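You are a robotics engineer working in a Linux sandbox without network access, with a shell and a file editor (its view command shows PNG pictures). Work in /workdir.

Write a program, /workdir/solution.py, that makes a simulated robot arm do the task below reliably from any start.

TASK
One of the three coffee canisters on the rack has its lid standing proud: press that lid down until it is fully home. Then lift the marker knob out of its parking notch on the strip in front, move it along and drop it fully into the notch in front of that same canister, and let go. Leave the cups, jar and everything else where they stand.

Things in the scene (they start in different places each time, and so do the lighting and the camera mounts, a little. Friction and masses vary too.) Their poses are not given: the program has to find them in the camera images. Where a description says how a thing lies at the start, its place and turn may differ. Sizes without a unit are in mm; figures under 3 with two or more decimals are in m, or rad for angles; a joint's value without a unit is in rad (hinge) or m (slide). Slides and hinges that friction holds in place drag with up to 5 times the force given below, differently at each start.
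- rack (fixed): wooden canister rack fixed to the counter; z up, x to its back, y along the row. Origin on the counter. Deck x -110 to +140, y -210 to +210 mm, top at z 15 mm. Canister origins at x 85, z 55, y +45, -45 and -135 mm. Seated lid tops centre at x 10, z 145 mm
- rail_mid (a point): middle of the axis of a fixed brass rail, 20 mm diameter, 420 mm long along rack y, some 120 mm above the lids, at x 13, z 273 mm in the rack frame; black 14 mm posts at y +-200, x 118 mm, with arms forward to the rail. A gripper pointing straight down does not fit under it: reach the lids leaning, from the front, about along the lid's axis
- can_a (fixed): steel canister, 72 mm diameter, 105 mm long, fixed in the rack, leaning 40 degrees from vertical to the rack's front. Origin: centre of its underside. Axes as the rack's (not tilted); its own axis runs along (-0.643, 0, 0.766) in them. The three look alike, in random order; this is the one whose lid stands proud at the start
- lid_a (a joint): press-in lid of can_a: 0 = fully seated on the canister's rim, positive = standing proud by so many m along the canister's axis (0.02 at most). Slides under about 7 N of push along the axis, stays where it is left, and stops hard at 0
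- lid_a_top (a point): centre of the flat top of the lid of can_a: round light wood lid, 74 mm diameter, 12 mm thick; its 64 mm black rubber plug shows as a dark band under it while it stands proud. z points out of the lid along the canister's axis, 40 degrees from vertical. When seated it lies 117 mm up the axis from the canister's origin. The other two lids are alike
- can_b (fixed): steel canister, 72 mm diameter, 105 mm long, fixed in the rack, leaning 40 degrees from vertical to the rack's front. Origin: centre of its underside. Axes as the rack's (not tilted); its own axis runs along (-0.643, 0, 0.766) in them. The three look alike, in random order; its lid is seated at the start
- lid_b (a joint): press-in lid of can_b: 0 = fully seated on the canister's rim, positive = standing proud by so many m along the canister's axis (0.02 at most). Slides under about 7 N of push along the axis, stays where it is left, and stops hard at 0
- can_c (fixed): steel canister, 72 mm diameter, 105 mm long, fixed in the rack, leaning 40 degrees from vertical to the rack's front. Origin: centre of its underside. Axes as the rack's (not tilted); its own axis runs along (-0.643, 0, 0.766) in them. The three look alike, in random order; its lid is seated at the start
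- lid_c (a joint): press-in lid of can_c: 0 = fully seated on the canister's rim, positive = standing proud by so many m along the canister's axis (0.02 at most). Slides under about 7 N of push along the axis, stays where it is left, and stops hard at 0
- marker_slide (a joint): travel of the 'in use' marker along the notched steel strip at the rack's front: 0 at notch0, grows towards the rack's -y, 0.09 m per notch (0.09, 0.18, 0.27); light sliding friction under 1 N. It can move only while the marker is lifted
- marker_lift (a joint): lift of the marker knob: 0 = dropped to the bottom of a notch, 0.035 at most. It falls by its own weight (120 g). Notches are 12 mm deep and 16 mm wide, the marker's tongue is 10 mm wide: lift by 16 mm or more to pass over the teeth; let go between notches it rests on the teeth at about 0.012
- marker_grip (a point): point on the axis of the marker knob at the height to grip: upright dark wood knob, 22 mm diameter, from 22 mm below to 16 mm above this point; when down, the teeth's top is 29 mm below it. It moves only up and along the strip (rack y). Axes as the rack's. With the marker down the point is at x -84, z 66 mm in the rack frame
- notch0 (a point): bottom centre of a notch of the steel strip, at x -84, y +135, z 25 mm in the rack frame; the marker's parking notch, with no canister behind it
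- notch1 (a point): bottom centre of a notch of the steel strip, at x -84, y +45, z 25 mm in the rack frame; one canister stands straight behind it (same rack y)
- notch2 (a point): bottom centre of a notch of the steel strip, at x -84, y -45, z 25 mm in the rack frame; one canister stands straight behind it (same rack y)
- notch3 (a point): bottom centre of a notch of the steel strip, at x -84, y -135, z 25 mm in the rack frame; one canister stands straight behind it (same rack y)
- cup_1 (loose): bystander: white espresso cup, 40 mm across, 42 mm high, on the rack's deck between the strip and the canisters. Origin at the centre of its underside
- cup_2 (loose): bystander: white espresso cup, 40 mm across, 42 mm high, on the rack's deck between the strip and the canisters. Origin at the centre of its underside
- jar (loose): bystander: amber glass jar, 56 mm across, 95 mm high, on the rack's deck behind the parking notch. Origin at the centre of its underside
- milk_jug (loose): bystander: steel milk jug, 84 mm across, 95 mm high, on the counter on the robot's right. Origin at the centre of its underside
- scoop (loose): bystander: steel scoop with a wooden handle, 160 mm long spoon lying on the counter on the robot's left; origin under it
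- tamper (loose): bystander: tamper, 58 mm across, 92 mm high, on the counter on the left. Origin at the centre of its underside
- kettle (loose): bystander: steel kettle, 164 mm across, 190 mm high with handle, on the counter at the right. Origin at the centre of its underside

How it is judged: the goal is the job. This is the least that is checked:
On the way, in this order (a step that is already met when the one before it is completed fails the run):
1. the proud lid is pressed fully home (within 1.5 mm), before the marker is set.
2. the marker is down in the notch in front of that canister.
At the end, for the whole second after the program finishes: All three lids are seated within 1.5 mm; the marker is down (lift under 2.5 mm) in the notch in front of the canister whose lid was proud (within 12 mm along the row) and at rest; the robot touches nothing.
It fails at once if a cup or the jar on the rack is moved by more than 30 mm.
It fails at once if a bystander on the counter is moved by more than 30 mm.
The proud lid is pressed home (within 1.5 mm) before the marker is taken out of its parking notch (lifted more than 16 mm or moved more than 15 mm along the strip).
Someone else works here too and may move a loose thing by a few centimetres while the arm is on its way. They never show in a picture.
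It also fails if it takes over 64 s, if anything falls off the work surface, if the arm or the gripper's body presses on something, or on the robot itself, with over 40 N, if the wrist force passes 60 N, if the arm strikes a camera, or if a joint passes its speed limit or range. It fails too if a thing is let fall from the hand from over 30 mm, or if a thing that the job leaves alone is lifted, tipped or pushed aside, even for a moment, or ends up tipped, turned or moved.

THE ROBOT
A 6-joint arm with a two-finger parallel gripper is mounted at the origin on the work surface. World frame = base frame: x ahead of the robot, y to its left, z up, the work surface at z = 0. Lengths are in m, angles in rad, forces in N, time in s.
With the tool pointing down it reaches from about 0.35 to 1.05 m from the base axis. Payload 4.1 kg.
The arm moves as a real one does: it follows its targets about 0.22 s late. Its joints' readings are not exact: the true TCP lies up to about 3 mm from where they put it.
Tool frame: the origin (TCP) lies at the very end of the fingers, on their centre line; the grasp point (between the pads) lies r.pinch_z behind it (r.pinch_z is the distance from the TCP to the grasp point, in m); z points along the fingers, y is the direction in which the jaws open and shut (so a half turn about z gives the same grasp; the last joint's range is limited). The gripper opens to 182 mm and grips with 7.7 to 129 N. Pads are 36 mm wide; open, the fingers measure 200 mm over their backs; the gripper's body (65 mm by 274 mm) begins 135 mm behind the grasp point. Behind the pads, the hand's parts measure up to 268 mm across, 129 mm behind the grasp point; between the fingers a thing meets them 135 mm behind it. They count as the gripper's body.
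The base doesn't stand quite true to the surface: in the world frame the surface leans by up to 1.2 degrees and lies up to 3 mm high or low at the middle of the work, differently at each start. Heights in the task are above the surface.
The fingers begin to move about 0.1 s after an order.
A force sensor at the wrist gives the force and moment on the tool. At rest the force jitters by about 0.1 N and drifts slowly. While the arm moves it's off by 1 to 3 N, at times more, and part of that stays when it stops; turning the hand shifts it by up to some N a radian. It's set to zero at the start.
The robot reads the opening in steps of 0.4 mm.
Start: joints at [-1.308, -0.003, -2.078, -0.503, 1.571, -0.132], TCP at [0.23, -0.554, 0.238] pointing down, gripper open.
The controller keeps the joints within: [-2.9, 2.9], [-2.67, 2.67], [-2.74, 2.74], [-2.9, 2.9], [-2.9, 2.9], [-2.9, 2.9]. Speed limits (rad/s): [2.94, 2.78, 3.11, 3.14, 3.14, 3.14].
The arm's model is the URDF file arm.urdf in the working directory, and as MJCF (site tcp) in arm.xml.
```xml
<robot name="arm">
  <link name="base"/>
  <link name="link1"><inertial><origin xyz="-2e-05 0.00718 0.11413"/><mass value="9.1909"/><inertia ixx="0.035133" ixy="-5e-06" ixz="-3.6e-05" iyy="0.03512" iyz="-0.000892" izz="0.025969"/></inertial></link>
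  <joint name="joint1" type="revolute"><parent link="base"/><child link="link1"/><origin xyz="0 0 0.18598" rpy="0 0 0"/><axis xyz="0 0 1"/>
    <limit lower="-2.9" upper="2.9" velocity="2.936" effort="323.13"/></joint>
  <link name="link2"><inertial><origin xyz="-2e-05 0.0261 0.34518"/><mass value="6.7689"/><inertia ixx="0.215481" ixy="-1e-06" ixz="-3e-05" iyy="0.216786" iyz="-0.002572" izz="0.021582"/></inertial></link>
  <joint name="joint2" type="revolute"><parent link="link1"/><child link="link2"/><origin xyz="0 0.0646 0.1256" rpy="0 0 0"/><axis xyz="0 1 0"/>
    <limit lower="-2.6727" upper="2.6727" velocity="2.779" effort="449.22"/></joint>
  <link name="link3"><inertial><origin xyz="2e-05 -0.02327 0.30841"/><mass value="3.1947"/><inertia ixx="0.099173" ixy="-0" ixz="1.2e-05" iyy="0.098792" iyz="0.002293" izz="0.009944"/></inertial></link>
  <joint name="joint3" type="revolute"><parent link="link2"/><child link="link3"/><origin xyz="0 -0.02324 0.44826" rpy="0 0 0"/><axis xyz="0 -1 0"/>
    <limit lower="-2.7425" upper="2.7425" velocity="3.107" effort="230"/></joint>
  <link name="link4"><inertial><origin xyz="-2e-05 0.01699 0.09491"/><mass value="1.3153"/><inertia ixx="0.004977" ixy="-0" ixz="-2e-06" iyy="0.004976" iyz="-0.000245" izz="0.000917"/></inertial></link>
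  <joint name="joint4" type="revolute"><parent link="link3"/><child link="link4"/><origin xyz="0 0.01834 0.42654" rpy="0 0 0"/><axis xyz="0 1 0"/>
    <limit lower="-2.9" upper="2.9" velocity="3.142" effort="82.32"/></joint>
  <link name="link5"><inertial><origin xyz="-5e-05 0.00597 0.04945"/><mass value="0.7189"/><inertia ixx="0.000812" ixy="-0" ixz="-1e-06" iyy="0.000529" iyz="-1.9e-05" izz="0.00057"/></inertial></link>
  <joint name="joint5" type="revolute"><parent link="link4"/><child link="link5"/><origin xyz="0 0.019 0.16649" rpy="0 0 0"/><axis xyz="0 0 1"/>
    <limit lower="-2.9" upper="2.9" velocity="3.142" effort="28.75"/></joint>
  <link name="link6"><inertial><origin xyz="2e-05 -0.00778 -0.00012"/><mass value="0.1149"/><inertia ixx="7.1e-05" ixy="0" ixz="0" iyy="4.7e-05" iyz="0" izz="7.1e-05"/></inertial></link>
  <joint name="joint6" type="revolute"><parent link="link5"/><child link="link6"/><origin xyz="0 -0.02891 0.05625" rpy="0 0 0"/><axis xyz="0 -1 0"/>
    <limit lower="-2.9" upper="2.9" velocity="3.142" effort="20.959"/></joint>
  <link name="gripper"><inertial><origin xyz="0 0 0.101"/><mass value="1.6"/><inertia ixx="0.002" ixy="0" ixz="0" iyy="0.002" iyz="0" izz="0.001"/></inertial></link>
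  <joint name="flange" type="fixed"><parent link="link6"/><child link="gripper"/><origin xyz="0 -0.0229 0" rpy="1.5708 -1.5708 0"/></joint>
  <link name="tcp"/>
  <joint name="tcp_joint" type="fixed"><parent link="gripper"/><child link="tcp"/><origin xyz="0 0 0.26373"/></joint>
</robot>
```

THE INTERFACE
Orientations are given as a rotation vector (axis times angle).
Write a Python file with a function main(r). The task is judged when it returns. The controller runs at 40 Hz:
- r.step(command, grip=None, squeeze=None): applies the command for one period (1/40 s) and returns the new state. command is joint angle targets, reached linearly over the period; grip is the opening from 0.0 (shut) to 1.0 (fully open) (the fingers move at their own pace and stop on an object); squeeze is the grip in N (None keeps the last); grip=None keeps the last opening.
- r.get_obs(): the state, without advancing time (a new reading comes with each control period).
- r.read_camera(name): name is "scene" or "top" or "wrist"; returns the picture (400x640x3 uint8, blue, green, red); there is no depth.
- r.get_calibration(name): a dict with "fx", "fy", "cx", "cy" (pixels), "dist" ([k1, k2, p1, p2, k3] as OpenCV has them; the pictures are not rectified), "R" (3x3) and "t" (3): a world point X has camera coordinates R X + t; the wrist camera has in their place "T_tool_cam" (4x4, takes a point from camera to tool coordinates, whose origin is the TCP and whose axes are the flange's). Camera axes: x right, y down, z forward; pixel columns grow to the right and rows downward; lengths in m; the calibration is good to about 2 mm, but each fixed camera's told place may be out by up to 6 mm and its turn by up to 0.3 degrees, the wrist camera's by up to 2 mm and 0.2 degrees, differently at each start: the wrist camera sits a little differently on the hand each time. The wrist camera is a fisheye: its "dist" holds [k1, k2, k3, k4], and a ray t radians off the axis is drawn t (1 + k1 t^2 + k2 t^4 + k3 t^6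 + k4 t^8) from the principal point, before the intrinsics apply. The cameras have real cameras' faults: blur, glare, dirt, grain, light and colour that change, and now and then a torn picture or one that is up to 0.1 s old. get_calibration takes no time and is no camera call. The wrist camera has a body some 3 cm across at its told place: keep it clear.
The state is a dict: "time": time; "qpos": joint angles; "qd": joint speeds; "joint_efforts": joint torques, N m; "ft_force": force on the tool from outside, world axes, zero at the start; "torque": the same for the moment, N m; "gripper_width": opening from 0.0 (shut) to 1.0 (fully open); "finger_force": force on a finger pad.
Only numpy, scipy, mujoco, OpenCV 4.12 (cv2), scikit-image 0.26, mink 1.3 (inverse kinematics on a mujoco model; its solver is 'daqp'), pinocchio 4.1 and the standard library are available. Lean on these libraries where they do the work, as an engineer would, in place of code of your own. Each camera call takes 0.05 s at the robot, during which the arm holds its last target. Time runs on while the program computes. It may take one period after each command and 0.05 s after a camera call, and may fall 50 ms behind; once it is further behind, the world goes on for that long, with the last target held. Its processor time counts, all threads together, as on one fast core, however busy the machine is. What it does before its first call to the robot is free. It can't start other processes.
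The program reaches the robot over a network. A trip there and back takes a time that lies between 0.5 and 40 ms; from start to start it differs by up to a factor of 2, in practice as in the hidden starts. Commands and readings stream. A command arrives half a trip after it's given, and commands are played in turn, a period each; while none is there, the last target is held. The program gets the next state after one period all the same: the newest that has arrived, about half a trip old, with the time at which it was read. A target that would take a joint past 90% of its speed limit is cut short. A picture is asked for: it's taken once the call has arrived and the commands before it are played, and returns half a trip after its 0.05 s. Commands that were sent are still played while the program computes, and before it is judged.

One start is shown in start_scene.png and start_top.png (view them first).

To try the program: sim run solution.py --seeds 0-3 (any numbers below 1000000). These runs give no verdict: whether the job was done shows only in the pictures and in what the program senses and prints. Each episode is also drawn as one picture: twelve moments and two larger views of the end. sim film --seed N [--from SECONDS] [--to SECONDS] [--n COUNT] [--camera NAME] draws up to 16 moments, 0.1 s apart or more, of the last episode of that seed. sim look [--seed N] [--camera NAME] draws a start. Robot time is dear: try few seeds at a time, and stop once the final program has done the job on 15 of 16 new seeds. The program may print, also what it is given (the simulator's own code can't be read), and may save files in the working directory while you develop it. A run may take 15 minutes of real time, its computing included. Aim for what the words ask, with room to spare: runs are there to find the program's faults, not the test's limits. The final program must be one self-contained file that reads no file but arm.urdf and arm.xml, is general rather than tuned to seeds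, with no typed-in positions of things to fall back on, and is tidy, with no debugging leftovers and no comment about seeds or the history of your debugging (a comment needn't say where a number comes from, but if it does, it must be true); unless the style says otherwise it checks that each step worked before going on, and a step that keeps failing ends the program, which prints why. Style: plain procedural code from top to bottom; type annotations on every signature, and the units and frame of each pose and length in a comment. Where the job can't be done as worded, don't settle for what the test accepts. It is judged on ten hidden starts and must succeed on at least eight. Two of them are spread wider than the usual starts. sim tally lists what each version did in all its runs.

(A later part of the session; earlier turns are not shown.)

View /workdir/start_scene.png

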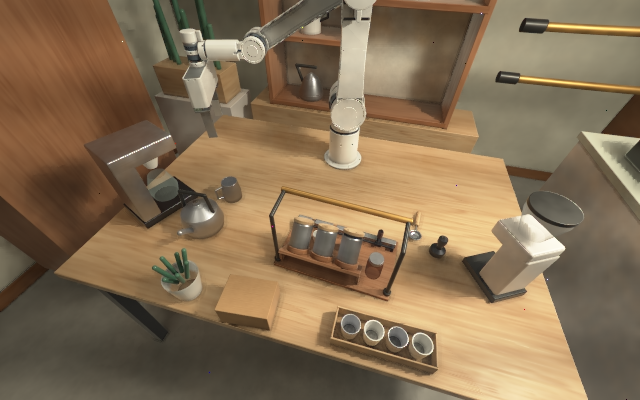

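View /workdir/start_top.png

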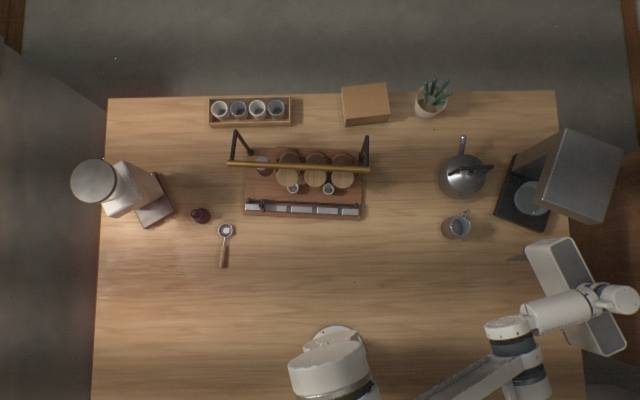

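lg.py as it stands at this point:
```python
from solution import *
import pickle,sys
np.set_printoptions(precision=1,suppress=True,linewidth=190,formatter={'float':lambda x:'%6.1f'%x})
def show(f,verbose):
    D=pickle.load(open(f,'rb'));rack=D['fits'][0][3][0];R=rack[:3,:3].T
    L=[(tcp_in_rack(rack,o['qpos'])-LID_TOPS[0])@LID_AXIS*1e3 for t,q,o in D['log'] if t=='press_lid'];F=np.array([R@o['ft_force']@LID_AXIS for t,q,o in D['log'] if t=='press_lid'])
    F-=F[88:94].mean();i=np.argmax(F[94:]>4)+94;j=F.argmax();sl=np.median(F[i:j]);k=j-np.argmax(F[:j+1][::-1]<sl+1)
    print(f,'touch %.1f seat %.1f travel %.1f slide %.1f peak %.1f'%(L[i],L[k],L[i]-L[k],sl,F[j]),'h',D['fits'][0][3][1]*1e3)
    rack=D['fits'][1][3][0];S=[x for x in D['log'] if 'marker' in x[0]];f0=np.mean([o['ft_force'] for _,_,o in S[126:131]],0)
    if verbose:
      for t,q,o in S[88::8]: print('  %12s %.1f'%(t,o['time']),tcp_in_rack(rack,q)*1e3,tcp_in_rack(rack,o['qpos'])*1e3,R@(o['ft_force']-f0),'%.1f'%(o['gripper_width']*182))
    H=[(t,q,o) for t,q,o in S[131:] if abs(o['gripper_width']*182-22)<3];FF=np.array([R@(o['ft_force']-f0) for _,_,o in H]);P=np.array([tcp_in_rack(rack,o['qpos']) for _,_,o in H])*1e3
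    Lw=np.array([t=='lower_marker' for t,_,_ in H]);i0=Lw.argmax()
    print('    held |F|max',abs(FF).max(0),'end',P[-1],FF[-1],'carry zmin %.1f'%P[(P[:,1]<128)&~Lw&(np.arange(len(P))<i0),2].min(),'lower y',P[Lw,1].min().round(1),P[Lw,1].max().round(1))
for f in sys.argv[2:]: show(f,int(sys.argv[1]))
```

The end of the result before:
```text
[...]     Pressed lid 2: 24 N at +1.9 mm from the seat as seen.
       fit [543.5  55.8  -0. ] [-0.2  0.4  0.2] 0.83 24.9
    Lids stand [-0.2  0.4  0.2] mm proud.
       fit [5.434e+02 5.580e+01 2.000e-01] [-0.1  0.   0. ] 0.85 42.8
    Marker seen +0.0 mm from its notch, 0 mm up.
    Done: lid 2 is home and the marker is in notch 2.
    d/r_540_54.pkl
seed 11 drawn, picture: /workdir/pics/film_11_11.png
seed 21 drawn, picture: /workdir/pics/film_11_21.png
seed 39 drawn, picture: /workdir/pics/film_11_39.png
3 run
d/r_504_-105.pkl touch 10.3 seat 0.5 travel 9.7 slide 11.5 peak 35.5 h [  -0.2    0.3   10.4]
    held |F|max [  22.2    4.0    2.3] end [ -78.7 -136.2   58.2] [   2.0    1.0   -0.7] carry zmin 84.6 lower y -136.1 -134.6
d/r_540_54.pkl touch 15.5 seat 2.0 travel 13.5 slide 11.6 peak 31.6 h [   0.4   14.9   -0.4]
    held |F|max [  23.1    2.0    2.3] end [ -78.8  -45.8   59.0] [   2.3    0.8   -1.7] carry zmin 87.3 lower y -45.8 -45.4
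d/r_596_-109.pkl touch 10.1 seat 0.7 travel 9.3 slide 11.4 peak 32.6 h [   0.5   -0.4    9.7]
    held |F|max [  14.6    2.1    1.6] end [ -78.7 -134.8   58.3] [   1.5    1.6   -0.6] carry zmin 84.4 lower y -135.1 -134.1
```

```bash
cd /workdir; python3 lg.py 1 d/r_504* d/r_540* | cut -c1-120
```

```bash
cd /workdir; sim film --seed 21 --from 17 --to 38 --n 12 --camera top
```

```text
d/r_504_-105.pkl touch 10.3 seat 0.5 travel 9.7 slide 11.5 peak 35.5 h [  -0.2    0.3   10.4]
    set_marker 26.4 [ -79.3  133.5   52.5] [ -81.8  136.1   60.8] [   0.0    0.2   -1.0] 55.1
    set_marker 26.6 [ -79.3  133.5   57.5] [ -80.0  134.2   54.4] [   0.2    0.5   -0.3] 55.1
    set_marker 26.8 [ -79.3  133.5   57.5] [ -79.8  133.6   54.3] [   0.1    0.2   -0.1] 55.1
    set_marker 27.0 [ -79.3  133.5   57.5] [ -79.9  133.5   54.6] [  -0.1    0.2   -0.4] 55.1
    set_marker 27.2 [ -79.3  133.5   57.5] [ -80.6  133.3   56.2] [   0.2    0.1   -0.2] 55.1
    set_marker 27.4 [ -79.3  133.5   57.5] [ -80.8  133.3   56.7] [   0.1   -0.1   -0.1] 55.1
    set_marker 27.6 [ -79.3  133.5   57.5] [ -81.0  133.3   56.8] [  -0.2    0.2    0.0] 55.1
    set_marker 27.8 [ -79.3  133.5   57.5] [ -79.6  133.5   57.3] [   0.1   -0.0   -0.3] 23.8
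    set_marker 28.0 [ -79.3  133.5   57.5] [ -79.5  133.7   57.4] [  -1.8   -0.3   -1.6] 21.5
    set_marker 28.2 [ -79.3  133.5   57.6] [ -79.5  133.7   57.4] [  -1.9   -0.5   -1.5] 21.5
    set_marker 28.4 [ -79.3  133.5   61.1] [ -79.6  133.6   57.4] [   1.1   -0.0   -2.0] 21.5
    set_marker 28.6 [ -79.3  133.5   69.7] [ -79.5  133.6   60.6] [  -1.0    0.1   -1.6] 21.5
    set_marker 28.8 [ -79.3  133.5   79.2] [ -79.4  133.6   68.1] [  -1.5    1.4   -2.3] 21.5
    set_marker 29.0 [ -79.3  133.5   84.1] [ -79.3  133.5   77.0] [  -2.5    2.1   -1.6] 21.5
    set_marker 29.2 [ -79.3  133.5   84.5] [ -79.2  133.4   82.7] [  -3.4    2.2   -1.4] 21.5
    set_marker 29.4 [ -79.3  133.5   84.5] [ -79.2  133.4   84.1] [  -2.8    2.6   -1.7] 21.5
    set_marker 29.6 [ -79.3  133.5   84.5] [ -79.2  133.4   84.3] [  -2.3    2.4   -1.9] 21.5
    set_marker 29.8 [ -79.3  132.4   84.5] [ -79.2  133.4   84.4] [  -2.5    2.6   -1.6] 21.5
    set_marker 30.0 [ -79.3  126.6   84.5] [ -79.1  133.4   84.8] [  -4.4    2.8   -1.6] 21.5
    set_marker 30.2 [ -79.3  114.1   84.5] [ -77.9  129.1   86.2] [ -18.0    3.4   -1.6] 21.5
    set_marker 30.4 [ -79.3   94.2   84.5] [ -78.1  118.4   87.1] [ -13.0    3.0   -1.1] 21.5
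    set_marker 30.6 [ -79.3   67.6   84.5] [ -78.3  100.2   87.7] [ -10.5    2.9   -1.3] 21.5
    set_marker 30.8 [ -79.3   35.9   84.5] [ -78.3   75.2   87.7] [ -10.6    3.6   -1.6] 21.5
    set_marker 31.0 [ -79.3    1.4   84.5] [ -78.2   44.7   87.6] [ -12.4    3.5   -1.6] 21.5
    set_marker 31.2 [ -79.3  -33.2   84.5] [ -77.3    9.9   87.3] [ -22.2    3.0   -1.2] 21.5
    set_marker 31.4 [ -79.3  -65.4   84.5] [ -78.6  -23.5   87.5] [  -4.7    2.8   -1.6] 21.5
    set_marker 31.6 [ -79.3  -92.7   84.5] [ -78.6  -56.3   87.3] [  -4.5    3.0   -1.4] 21.5
    set_marker 31.8 [ -79.3 -113.5   84.5] [ -78.7  -85.1   87.2] [  -3.4    2.8   -0.9] 21.5
    set_marker 32.0 [ -79.3 -127.0   84.5] [ -78.7 -107.6   86.9] [  -3.8    3.1   -0.7] 21.5
    set_marker 32.2 [ -79.3 -133.5   84.5] [ -78.8 -123.3   85.1] [  -1.8    2.6   -1.6] 21.5
    set_marker 32.4 [ -79.3 -135.0   84.5] [ -78.9 -131.7   84.6] [  -0.3    3.1   -1.8] 21.5
    set_marker 32.6 [ -79.3 -135.0   84.5] [ -79.0 -134.4   84.6] [   0.8    3.2   -1.6] 21.5
    set_marker 32.8 [ -79.3 -135.0   84.5] [ -79.1 -134.8   84.6] [   1.5    2.9   -1.6] 21.5
  lower_marker 33.0 [ -79.3 -135.0   83.5] [ -79.1 -134.9   84.6] [   1.7    3.0   -1.0] 21.5
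  lower_marker 33.2 [ -79.3 -135.0   81.5] [ -79.3 -134.9   84.1] [   4.1    1.6   -1.3] 21.5
  lower_marker 33.4 [ -79.3 -135.0   79.5] [ -79.7 -134.7   83.0] [   8.5   -0.5   -1.1] 21.5
  lower_marker 33.6 [ -79.3 -135.0   77.5] [ -79.5 -134.8   81.6] [   6.4    1.4   -1.1] 21.5
  lower_marker 33.8 [ -79.3 -135.0   75.5] [ -79.1 -135.1   79.9] [   0.4    3.0   -1.9] 21.5
  lower_marker 34.0 [ -79.3 -135.0   73.5] [ -78.4 -135.8   78.0] [ -10.7    3.0   -1.3] 21.5
  lower_marker 34.2 [ -79.3 -135.0   71.5] [ -78.4 -135.9   75.9] [ -10.3    1.1   -1.2] 21.5
  lower_marker 34.4 [ -79.3 -135.0   69.5] [ -78.4 -135.8   73.9] [ -11.3    0.3   -1.6] 21.5
  lower_marker 34.6 [ -79.3 -135.0   67.5] [ -78.4 -135.8   71.9] [ -12.0   -0.1   -1.0] 21.5
  lower_marker 34.8 [ -79.3 -135.0   65.5] [ -78.4 -135.8   69.9] [ -12.2   -0.4   -0.9] 21.5
  lower_marker 35.0 [ -79.3 -135.0   63.5] [ -78.5 -135.7   67.8] [ -13.2   -1.1   -1.1] 21.5
  lower_marker 35.2 [ -79.3 -135.0   61.5] [ -78.5 -135.8   65.8] [ -12.5    0.8   -1.1] 21.5
  lower_marker 35.4 [ -79.3 -135.0   59.5] [ -78.7 -136.1   63.8] [  -9.9    3.3   -1.4] 21.5
  lower_marker 35.6 [ -79.3 -135.0   57.5] [ -78.7 -136.1   61.8] [ -10.2    2.9   -0.9] 21.5
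  lower_marker 35.8 [ -79.3 -135.0   55.5] [ -78.7 -136.1   59.8] [ -10.4    2.7   -1.3] 21.5
  lower_marker 36.0 [ -78.7 -136.1   59.3] [ -78.8 -136.0   58.1] [  -8.9    1.9   -1.5] 21.5
    set_marker 36.2 [ -78.7 -136.1   59.3] [ -78.8 -136.1   58.1] [  -8.4    3.2   -1.4] 21.5
    set_marker 36.4 [ -78.7 -136.1   59.3] [ -78.7 -136.2   58.2] [   0.2   -0.2    0.1] 40.8
    set_marker 36.6 [ -78.7 -136.1   59.3] [ -78.7 -136.2   58.2] [  -0.1    0.0    0.2] 54.8
    set_marker 36.8 [ -79.2 -136.1   61.1] [ -78.7 -136.2   58.2] [  -0.1    0.3    0.2] 55.1
    set_marker 37.0 [ -83.7 -136.1   79.0] [ -79.9 -135.2   59.8] [   0.4    0.4   -0.6] 55.1
    set_marker 37.2 [ -90.3 -136.1  105.7] [ -83.8 -136.0   74.9] [  -0.2    0.3   -0.2] 55.1
    set_marker 37.4 [ -93.6 -136.1  118.8] [ -89.6 -135.8   99.5] [  -0.2    0.1    0.4] 55.1
    set_marker 37.6 [ -93.7 -136.1  119.3] [ -92.3 -136.7  115.3] [   0.1    0.1    0.7] 55.1
    held |F|max [  22.2    4.0    2.3] end [ -78.7 -136.2   58.2] [   2.0    1.0   -0.7] carry zmin 84.6 lower y -136.1 
d/r_540_54.pkl touch 15.5 seat 2.0 travel 13.5 slide 11.6 peak 31.6 h [   0.4   14.9   -0.4]
    set_marker 27.2 [ -79.3  133.5   52.5] [ -80.2  133.9   61.1] [  -0.2   -0.1   -0.9] 55.1
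    set_marker 27.4 [ -79.3  133.5   57.5] [ -79.6  133.5   54.4] [   0.0   -0.3   -0.8] 55.1
    set_marker 27.6 [ -79.3  133.5   57.5] [ -79.5  133.4   54.4] [   0.2    0.1   -0.1] 55.1
    set_marker 27.8 [ -79.3  133.5   57.5] [ -79.5  133.4   54.4] [   0.1   -0.1   -0.5] 55.1
    set_marker 28.0 [ -79.3  133.5   57.5] [ -80.0  133.2   56.2] [   0.1   -0.3    0.1] 55.1
    set_marker 28.2 [ -79.3  133.5   57.5] [ -80.1  133.1   56.9] [   0.1    0.3   -0.2] 55.1
    set_marker 28.4 [ -79.3  133.5   57.5] [ -80.3  133.1   57.0] [   0.3    0.1   -0.0] 55.1
    set_marker 28.6 [ -79.3  133.5   57.5] [ -80.3  133.1   57.0] [   0.4   -0.9    0.3] 23.8
    set_marker 28.8 [ -79.3  133.5   57.5] [ -80.3  133.2   57.0] [   0.3   -0.2   -0.6] 21.5
    set_marker 29.0 [ -79.3  133.5   57.6] [ -80.3  133.2   57.1] [  -1.4   -0.7   -1.4] 21.5
    set_marker 29.2 [ -79.3  133.5   61.1] [ -80.1  133.3   57.5] [  -4.0   -0.4   -1.4] 21.5
    set_marker 29.4 [ -79.3  133.5   69.7] [ -80.0  133.3   60.3] [  -5.2   -0.3   -1.6] 21.5
    set_marker 29.6 [ -79.3  133.5   79.2] [ -79.9  133.4   67.8] [  -5.6   -0.8   -1.9] 21.5
    set_marker 29.8 [ -79.3  133.5   84.1] [ -79.8  133.5   76.8] [  -5.4   -0.9   -1.4] 21.5
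    set_marker 30.0 [ -79.3  133.5   84.5] [ -79.7  133.6   82.7] [  -5.6   -0.9   -1.2] 21.5
    set_marker 30.2 [ -79.3  133.5   84.5] [ -79.7  133.6   84.4] [  -5.0   -1.0   -1.2] 21.5
    set_marker 30.4 [ -79.3  133.5   84.5] [ -79.7  133.6   84.7] [  -5.3   -1.1   -1.0] 21.5
    set_marker 30.6 [ -79.3  132.0   84.5] [ -79.7  133.6   84.7] [  -5.1   -0.8   -1.1] 21.5
    set_marker 30.8 [ -79.3  124.6   84.5] [ -79.2  133.3   85.2] [ -11.2    0.7   -1.7] 21.5
    set_marker 31.0 [ -79.3  109.4   84.5] [ -78.0  129.1   87.1] [ -17.6    1.8   -1.3] 21.5
    set_marker 31.2 [ -79.3   86.8   84.5] [ -78.4  115.1   87.9] [ -13.1    1.4   -1.4] 21.5
    set_marker 31.4 [ -79.3   59.0   84.5] [ -78.4   94.3   87.9] [ -13.4    1.3   -1.8] 21.5
    set_marker 31.6 [ -79.3   29.5   84.5] [ -78.3   67.9   87.9] [ -13.6    1.9   -1.6] 21.5
    set_marker 31.8 [ -79.3    1.7   84.5] [ -78.3   38.6   87.9] [ -13.8    0.5   -1.5] 21.5
    set_marker 32.0 [ -79.3  -20.9   84.5] [ -78.3   10.1   88.0] [ -14.3    1.0   -1.3] 21.5
    set_marker 32.2 [ -79.3  -36.1   84.5] [ -78.3  -14.1   88.0] [ -15.1    0.5   -1.3] 21.5
    set_marker 32.4 [ -79.3  -43.5   84.5] [ -78.3  -31.6   87.9] [ -14.6    0.2   -1.1] 21.5
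    set_marker 32.6 [ -79.3  -45.0   84.5] [ -78.4  -41.4   87.9] [ -14.5    0.0   -1.3] 21.5
    set_marker 32.8 [ -79.3  -45.0   84.5] [ -78.4  -44.7   87.9] [ -13.8    0.8   -1.0] 21.5
    set_marker 33.0 [ -79.3  -45.0   84.5] [ -78.4  -45.3   87.9] [ -13.8    0.7   -1.1] 21.5
  lower_marker 33.2 [ -79.3  -45.0   83.2] [ -78.3  -45.4   87.9] [ -13.8    0.6   -0.9] 21.5
  lower_marker 33.4 [ -79.3  -45.0   81.2] [ -78.3  -45.4   87.6] [ -15.0    0.6   -0.9] 21.5
  lower_marker 33.6 [ -79.3  -45.0   79.2] [ -78.1  -45.4   86.9] [ -17.0    0.8   -1.1] 21.5
  lower_marker 33.8 [ -79.3  -45.0   77.2] [ -78.0  -45.5   86.1] [ -18.9    0.6   -1.0] 21.5
  lower_marker 34.0 [ -79.3  -45.0   75.2] [ -78.0  -45.5   84.4] [ -19.7    0.6   -0.6] 21.5
  lower_marker 34.2 [ -79.3  -45.0   73.2] [ -78.0  -45.5   82.4] [ -19.9    0.6   -1.0] 21.5
  lower_marker 34.4 [ -79.3  -45.0   71.2] [ -78.1  -45.5   80.3] [ -20.5    0.8   -0.4] 21.5
  lower_marker 34.6 [ -79.3  -45.0   69.2] [ -78.2  -45.5   78.3] [ -20.9    0.6   -1.2] 21.5
  lower_marker 34.8 [ -79.3  -45.0   67.2] [ -78.2  -45.6   76.3] [ -20.8    0.4   -1.1] 21.5
  lower_marker 35.0 [ -79.3  -45.0   65.2] [ -78.3  -45.6   74.2] [ -20.9    0.4   -0.7] 21.5
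  lower_marker 35.2 [ -79.3  -45.0   63.2] [ -78.3  -45.6   72.2] [ -21.5    0.4   -0.9] 21.5
  lower_marker 35.4 [ -79.3  -45.0   61.2] [ -78.4  -45.6   70.2] [ -21.8    0.9   -1.0] 21.5
  lower_marker 35.6 [ -79.3  -45.0   59.2] [ -78.4  -45.7   68.2] [ -22.1    1.0   -0.7] 21.5
  lower_marker 35.8 [ -79.3  -45.0   57.2] [ -78.5  -45.7   66.2] [ -22.2    0.6   -0.8] 21.5
  lower_marker 36.0 [ -79.3  -45.0   55.2] [ -78.5  -45.7   64.1] [ -22.7    0.3   -0.8] 21.5
  lower_marker 36.2 [ -79.3  -45.0   53.2] [ -78.5  -45.8   62.1] [ -22.5    0.8   -1.1] 21.5
  lower_marker 36.4 [ -79.3  -45.0   51.2] [ -78.5  -45.8   60.1] [ -22.8    0.4   -1.0] 21.5
  lower_marker 36.6 [ -78.5  -45.8   59.3] [ -78.5  -45.8   58.4] [ -22.1    0.8   -1.4] 21.5
    set_marker 36.8 [ -78.5  -45.8   59.3] [ -78.9  -45.8   58.5] [ -12.5   -0.2   -1.3] 21.5
    set_marker 37.0 [ -78.5  -45.8   59.3] [ -78.3  -45.8   59.5] [   0.1   -0.6   -0.5] 35.1
    set_marker 37.2 [ -78.5  -45.8   59.3] [ -78.0  -45.8   59.8] [   0.3   -0.0   -0.2] 54.8
    set_marker 37.4 [ -78.8  -45.8   60.3] [ -78.0  -45.8   59.8] [  -0.0   -0.3   -0.1] 55.1
    set_marker 37.6 [ -82.6  -45.8   75.9] [ -77.8  -45.8   60.4] [   0.9    0.2   -0.8] 55.1
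    set_marker 37.8 [ -89.4  -45.8  102.8] [ -81.2  -46.1   73.2] [   0.5   -0.1   -1.2] 55.1
    set_marker 38.0 [ -93.3  -45.8  118.4] [ -86.7  -46.1   97.5] [   0.6   -0.3   -0.7] 55.1
    set_marker 38.2 [ -93.5  -45.8  119.3] [ -91.9  -45.9  114.3] [  -0.1    0.1   -0.3] 55.1
    held |F|max [  23.1    2.0    2.3] end [ -78.8  -45.8   59.0] [   2.3    0.8   -1.7] carry zmin 87.3 lower y -45.8 -
```

```text
picture: /workdir/pics/part_0_21.png
```

View /workdir/pics/part_0_21.png

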